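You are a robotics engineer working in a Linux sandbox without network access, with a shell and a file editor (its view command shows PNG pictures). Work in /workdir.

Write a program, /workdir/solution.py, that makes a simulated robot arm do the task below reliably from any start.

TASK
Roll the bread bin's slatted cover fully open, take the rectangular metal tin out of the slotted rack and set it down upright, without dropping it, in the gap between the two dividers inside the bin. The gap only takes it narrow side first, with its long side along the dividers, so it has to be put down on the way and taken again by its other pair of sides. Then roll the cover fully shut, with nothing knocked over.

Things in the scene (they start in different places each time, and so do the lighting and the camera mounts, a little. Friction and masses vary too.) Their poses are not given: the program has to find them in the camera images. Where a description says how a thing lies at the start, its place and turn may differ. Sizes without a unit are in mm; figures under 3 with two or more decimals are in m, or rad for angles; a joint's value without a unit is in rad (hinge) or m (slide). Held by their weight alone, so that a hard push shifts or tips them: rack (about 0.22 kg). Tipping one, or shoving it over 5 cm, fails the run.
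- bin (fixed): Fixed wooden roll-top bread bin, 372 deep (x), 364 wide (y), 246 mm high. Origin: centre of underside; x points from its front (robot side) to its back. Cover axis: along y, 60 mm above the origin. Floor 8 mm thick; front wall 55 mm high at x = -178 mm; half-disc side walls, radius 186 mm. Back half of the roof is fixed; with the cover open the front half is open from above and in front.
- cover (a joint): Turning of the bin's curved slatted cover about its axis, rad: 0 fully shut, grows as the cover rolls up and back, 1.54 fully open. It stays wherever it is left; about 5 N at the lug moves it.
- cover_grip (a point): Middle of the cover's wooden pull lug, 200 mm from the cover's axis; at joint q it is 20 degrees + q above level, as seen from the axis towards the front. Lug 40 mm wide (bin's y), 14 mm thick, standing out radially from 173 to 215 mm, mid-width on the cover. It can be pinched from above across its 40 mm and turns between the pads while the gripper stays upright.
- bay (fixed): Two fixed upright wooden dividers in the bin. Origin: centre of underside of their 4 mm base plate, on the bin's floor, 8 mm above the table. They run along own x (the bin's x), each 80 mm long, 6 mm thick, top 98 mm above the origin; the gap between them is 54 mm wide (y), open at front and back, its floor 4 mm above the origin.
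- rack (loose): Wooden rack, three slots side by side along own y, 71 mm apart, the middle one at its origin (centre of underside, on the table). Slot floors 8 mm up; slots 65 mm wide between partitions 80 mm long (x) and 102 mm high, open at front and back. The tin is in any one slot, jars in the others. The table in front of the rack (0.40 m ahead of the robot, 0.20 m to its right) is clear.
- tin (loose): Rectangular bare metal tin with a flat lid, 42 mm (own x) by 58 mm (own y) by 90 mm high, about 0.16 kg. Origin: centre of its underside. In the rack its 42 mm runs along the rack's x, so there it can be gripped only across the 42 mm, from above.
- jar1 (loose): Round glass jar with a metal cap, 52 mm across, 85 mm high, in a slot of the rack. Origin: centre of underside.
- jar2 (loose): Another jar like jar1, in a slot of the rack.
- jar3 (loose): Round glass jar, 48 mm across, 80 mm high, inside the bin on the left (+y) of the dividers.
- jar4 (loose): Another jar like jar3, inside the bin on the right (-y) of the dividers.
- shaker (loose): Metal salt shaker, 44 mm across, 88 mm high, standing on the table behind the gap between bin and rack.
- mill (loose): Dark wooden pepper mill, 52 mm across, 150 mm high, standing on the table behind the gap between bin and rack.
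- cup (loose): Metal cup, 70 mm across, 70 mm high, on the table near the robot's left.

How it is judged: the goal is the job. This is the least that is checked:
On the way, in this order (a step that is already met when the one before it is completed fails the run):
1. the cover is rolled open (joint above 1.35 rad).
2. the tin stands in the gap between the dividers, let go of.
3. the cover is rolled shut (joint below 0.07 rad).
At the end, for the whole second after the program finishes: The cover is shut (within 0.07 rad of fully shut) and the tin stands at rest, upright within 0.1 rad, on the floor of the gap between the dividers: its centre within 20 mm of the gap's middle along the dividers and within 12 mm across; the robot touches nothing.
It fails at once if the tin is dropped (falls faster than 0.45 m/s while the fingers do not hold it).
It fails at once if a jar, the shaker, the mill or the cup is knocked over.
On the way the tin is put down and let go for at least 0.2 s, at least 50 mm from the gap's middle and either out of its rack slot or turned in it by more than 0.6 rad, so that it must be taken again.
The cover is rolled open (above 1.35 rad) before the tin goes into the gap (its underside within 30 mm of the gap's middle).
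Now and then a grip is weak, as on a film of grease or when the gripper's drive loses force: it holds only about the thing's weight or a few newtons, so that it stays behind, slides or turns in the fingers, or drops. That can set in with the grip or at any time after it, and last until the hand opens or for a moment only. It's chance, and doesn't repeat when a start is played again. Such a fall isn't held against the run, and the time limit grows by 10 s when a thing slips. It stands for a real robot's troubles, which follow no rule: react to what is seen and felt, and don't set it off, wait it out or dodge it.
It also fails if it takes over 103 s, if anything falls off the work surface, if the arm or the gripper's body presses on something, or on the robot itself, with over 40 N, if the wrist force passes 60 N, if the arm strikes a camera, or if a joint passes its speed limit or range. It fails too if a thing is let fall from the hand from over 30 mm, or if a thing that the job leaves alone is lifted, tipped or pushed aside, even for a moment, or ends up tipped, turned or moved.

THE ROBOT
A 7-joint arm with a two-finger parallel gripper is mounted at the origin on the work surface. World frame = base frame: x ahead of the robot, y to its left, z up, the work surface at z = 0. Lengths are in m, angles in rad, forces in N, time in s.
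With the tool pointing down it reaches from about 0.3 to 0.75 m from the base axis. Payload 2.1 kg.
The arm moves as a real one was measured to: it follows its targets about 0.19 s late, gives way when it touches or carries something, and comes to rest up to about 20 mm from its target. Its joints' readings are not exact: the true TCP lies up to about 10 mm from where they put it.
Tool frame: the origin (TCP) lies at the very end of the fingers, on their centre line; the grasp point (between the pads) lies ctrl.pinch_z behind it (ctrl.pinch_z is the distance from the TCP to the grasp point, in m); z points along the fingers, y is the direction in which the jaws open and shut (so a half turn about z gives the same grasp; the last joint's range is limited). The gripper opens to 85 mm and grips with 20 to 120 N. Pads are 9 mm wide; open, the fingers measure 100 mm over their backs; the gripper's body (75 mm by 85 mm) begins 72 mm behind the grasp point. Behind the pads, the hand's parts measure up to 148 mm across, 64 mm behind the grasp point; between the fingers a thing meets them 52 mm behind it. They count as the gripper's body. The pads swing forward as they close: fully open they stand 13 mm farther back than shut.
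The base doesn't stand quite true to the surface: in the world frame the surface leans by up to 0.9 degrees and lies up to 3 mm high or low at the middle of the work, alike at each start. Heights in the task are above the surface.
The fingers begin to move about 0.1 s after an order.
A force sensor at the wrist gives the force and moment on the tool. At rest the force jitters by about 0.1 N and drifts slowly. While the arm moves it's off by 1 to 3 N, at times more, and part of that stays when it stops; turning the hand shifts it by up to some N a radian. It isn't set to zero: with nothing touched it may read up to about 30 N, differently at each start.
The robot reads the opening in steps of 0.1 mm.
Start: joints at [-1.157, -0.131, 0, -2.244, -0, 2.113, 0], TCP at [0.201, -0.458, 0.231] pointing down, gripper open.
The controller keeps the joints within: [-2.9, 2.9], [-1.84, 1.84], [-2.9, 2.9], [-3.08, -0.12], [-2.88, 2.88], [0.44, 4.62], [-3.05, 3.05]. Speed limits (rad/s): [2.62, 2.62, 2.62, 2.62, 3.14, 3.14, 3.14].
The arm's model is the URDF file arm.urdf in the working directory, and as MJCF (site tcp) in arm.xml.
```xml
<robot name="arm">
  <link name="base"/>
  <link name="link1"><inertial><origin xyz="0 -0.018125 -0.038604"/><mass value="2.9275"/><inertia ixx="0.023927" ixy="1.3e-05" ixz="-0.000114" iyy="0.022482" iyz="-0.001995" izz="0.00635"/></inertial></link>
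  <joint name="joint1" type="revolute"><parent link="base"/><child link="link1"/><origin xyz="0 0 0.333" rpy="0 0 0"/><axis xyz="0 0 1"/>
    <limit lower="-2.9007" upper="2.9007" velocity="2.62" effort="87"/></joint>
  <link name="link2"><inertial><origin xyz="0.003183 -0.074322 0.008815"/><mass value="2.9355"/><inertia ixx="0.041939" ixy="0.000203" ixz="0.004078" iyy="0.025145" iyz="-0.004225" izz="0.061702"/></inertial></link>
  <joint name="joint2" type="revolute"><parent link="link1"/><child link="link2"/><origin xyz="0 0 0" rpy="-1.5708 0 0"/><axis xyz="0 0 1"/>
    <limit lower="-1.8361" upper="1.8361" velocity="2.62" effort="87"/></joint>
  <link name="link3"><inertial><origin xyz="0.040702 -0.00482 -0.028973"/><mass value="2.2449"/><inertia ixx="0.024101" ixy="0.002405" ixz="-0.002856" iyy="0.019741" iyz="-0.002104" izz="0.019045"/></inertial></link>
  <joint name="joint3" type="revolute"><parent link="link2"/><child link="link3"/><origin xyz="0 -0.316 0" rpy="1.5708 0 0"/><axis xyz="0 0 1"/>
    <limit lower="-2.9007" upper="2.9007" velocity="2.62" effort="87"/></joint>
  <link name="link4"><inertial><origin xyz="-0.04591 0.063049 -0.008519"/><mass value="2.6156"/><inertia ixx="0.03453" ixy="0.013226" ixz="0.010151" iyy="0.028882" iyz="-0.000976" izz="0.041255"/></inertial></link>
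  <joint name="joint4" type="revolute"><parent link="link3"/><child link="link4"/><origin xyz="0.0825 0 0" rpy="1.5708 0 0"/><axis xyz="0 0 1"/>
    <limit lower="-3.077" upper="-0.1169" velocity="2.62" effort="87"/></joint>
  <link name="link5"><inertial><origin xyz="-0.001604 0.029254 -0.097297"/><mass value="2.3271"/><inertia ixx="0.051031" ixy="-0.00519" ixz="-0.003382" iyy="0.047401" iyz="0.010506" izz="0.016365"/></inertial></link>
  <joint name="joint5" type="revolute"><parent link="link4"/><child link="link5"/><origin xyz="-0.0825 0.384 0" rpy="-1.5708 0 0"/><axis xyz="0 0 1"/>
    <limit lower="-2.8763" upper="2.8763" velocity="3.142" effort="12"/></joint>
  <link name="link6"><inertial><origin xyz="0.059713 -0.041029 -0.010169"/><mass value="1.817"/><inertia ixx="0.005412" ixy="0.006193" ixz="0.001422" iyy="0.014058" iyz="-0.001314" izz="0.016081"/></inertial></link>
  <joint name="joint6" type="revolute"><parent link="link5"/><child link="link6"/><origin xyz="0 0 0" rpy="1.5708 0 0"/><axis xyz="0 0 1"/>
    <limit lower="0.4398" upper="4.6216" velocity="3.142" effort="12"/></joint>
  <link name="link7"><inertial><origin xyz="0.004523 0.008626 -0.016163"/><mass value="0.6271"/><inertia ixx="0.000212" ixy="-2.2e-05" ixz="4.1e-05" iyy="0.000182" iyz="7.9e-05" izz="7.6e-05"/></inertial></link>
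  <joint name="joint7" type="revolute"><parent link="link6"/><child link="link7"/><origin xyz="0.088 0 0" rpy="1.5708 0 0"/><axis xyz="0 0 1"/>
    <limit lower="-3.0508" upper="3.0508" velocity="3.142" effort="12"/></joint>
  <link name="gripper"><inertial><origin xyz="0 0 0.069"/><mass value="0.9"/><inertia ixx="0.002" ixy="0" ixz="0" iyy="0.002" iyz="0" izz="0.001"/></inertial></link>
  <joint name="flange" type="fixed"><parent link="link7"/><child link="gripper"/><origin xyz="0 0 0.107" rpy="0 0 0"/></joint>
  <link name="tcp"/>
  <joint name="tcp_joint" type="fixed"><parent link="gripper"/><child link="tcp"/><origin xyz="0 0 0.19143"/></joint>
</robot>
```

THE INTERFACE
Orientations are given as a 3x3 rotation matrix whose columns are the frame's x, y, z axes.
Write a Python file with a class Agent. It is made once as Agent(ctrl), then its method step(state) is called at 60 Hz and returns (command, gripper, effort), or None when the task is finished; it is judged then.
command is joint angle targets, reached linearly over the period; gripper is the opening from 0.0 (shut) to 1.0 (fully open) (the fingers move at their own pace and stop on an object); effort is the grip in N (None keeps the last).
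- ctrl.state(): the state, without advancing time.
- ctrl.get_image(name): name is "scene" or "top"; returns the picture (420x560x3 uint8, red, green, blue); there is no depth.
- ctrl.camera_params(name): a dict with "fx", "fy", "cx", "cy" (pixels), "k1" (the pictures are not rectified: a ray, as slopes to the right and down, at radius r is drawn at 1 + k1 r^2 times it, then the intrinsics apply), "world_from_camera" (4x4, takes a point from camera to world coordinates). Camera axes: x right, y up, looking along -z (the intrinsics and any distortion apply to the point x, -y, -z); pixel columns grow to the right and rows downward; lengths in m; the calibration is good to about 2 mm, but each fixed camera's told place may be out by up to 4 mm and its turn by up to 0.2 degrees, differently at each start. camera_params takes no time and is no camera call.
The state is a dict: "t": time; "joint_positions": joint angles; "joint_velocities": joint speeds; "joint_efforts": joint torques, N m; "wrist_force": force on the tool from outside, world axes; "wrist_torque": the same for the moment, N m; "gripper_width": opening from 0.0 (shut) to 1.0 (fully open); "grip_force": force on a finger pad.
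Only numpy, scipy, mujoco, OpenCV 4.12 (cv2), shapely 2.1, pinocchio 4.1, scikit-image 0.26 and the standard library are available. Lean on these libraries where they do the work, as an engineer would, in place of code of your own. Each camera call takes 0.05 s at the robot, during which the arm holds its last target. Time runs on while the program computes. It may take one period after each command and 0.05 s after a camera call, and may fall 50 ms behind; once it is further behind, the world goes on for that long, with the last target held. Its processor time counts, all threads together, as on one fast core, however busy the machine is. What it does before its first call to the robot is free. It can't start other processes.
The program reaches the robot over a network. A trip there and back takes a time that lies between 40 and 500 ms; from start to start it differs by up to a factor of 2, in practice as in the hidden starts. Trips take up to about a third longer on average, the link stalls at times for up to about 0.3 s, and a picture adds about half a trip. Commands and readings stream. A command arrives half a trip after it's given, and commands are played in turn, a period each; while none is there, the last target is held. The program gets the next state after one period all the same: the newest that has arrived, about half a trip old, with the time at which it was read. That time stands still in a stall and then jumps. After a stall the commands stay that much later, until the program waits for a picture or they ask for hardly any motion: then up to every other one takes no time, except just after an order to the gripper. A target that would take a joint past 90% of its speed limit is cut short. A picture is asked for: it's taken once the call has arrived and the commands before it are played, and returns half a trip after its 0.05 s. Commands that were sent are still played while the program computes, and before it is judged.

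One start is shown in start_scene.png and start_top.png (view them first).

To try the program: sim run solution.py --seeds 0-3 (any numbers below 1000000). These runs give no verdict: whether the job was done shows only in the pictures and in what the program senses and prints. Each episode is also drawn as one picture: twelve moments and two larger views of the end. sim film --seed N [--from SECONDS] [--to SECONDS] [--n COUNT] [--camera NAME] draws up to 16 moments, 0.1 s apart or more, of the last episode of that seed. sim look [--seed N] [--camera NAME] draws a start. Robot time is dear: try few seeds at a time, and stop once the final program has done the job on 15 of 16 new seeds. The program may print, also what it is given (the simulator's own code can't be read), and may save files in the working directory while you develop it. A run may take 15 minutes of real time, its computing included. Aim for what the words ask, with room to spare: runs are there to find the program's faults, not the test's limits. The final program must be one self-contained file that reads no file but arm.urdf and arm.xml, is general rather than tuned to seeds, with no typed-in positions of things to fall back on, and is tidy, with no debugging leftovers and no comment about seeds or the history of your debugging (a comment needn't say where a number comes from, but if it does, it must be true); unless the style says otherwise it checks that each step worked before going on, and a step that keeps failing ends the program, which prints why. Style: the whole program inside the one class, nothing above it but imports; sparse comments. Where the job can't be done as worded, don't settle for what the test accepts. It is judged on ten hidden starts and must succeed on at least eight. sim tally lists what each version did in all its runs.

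```bash
cd /workdir; ls -la; cat arm.xml; sim --help; nproc
```

View /workdir/start_scene.png

View /workdir/start_top.png

```text
total 656
drwxr-xr-x  3 agent agent   4096 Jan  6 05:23 .
drwxr-xr-x 23 root  root    4096 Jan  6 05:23 ..
-rw-r--r--  1 agent agent   3549 Jan  1  1970 arm.urdf
-rw-r--r--  1 agent agent   2522 Jan  1  1970 arm.xml
drwxr-xr-x  2 agent agent   4096 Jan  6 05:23 pics
-rw-r--r--  1 agent agent 347368 Jan  1  1970 start_scene.png
-rw-r--r--  1 agent agent 300065 Jan  1  1970 start_top.png
<mujoco model="arm">
  <compiler angle="radian" eulerseq="XYZ"/>
  <worldbody>
    <body name="link1" pos="0 0 0.333" euler="0 0 0">
      <joint name="joint1" axis="0 0 1" range="-2.9007 2.9007" armature="0.0796"/>
      <inertial pos="0 -0.018125 -0.038604" mass="2.9275" fullinertia="0.023927 0.022482 0.00635 1.3e-05 -0.000114 -0.001995"/>
      <body name="link2" pos="0 0 0" euler="-1.5708 0 0">
        <joint name="joint2" axis="0 0 1" range="-1.8361 1.8361" armature="0.0638"/>
        <inertial pos="0.003183 -0.074322 0.008815" mass="2.9355" fullinertia="0.041939 0.025145 0.061702 0.000203 0.004078 -0.004225"/>
        <body name="link3" pos="0 -0.316 0" euler="1.5708 0 0">
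          <joint name="joint3" axis="0 0 1" range="-2.9007 2.9007" armature="0.0486"/>
          <inertial pos="0.040702 -0.00482 -0.028973" mass="2.2449" fullinertia="0.024101 0.019741 0.019045 0.002405 -0.002856 -0.002104"/>
          <body name="link4" pos="0.0825 0 0" euler="1.5708 0 0">
            <joint name="joint4" axis="0 0 1" range="-3.077 -0.1169" armature="0.003"/>
            <inertial pos="-0.04591 0.063049 -0.008519" mass="2.6156" fullinertia="0.03453 0.028882 0.041255 0.013226 0.010151 -0.000976"/>
            <body name="link5" pos="-0.0825 0.384 0" euler="-1.5708 0 0">
              <joint name="joint5" axis="0 0 1" range="-2.8763 2.8763" armature="0.0366"/>
              <inertial pos="-0.001604 0.029254 -0.097297" mass="2.3271" fullinertia="0.051031 0.047401 0.016365 -0.00519 -0.003382 0.010506"/>
              <body name="link6" pos="0 0 0" euler="1.5708 0 0">
                <joint name="joint6" axis="0 0 1" range="0.4398 4.6216" armature="0.018"/>
                <inertial pos="0.059713 -0.041029 -0.010169" mass="1.817" fullinertia="0.005412 0.014058 0.016081 0.006193 0.001422 -0.001314"/>
                <body name="link7" pos="0.088 0 0" euler="1.5708 0 0">
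                  <joint name="joint7" axis="0 0 1" range="-3.0508 3.0508" armature="0.0182"/>
                  <inertial pos="0.004523 0.008626 -0.016163" mass="0.6271" fullinertia="0.000212 0.000182 7.6e-05 -2.2e-05 4.1e-05 7.9e-05"/>
                  <body name="gripper" pos="0 0 0.107" euler="0 0 0">
                    <inertial pos="0 0 0.069" mass="0.9" diaginertia="0.002 0.002 0.001"/>
                    <site name="tcp" pos="0 0 0.19143"/>
                  </body>
                </body>
              </body>
            </body>
          </body>
        </body>
      </body>
    </body>
  </worldbody>
</mujoco>usage: sim [-h] {run,look,film,tally} ...

positional arguments:
  {run,look,film,tally}

options:
  -h, --help            show this help message and exit
4
```

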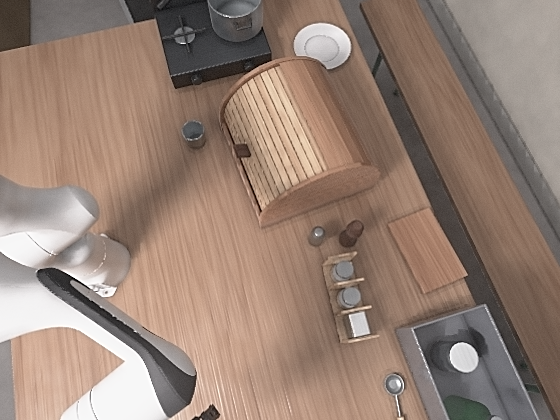

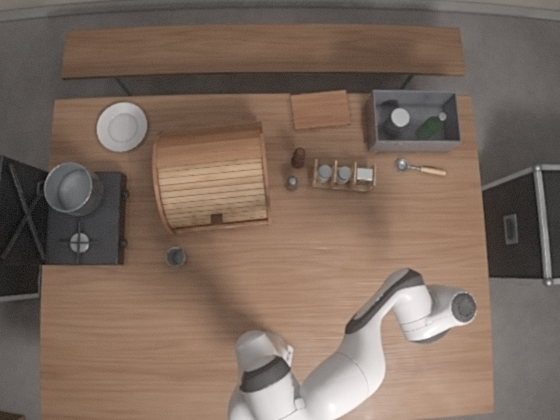

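```bash
cd /workdir; for c in run look film tally; do sim $c --help; done; ls pics; python3 -c "import sys;print(sys.version)"; which sim; pip list 2>/dev/null | head -50
```

```text
usage: sim run [-h] [--seeds SEEDS] [--film] program

positional arguments:
  program

options:
  -h, --help     show this help message and exit
  --seeds SEEDS
  --film
usage: sim look [-h] [--seed SEED] [--camera CAMERA]

options:
  -h, --help       show this help message and exit
  --seed SEED
  --camera CAMERA
usage: sim film [-h] [--seed SEED] [--from START] [--to STOP] [--n N]
                [--camera CAMERA]

options:
  -h, --help       show this help message and exit
  --seed SEED
  --from START
  --to STOP
  --n N
  --camera CAMERA
usage: sim tally [-h] [program]

positional arguments:
  program

options:
  -h, --help  show this help message and exit
3.13.15 (main, Aug  5 2026, 12:25:43) [GCC 15.3.0]
/bin/sim
```

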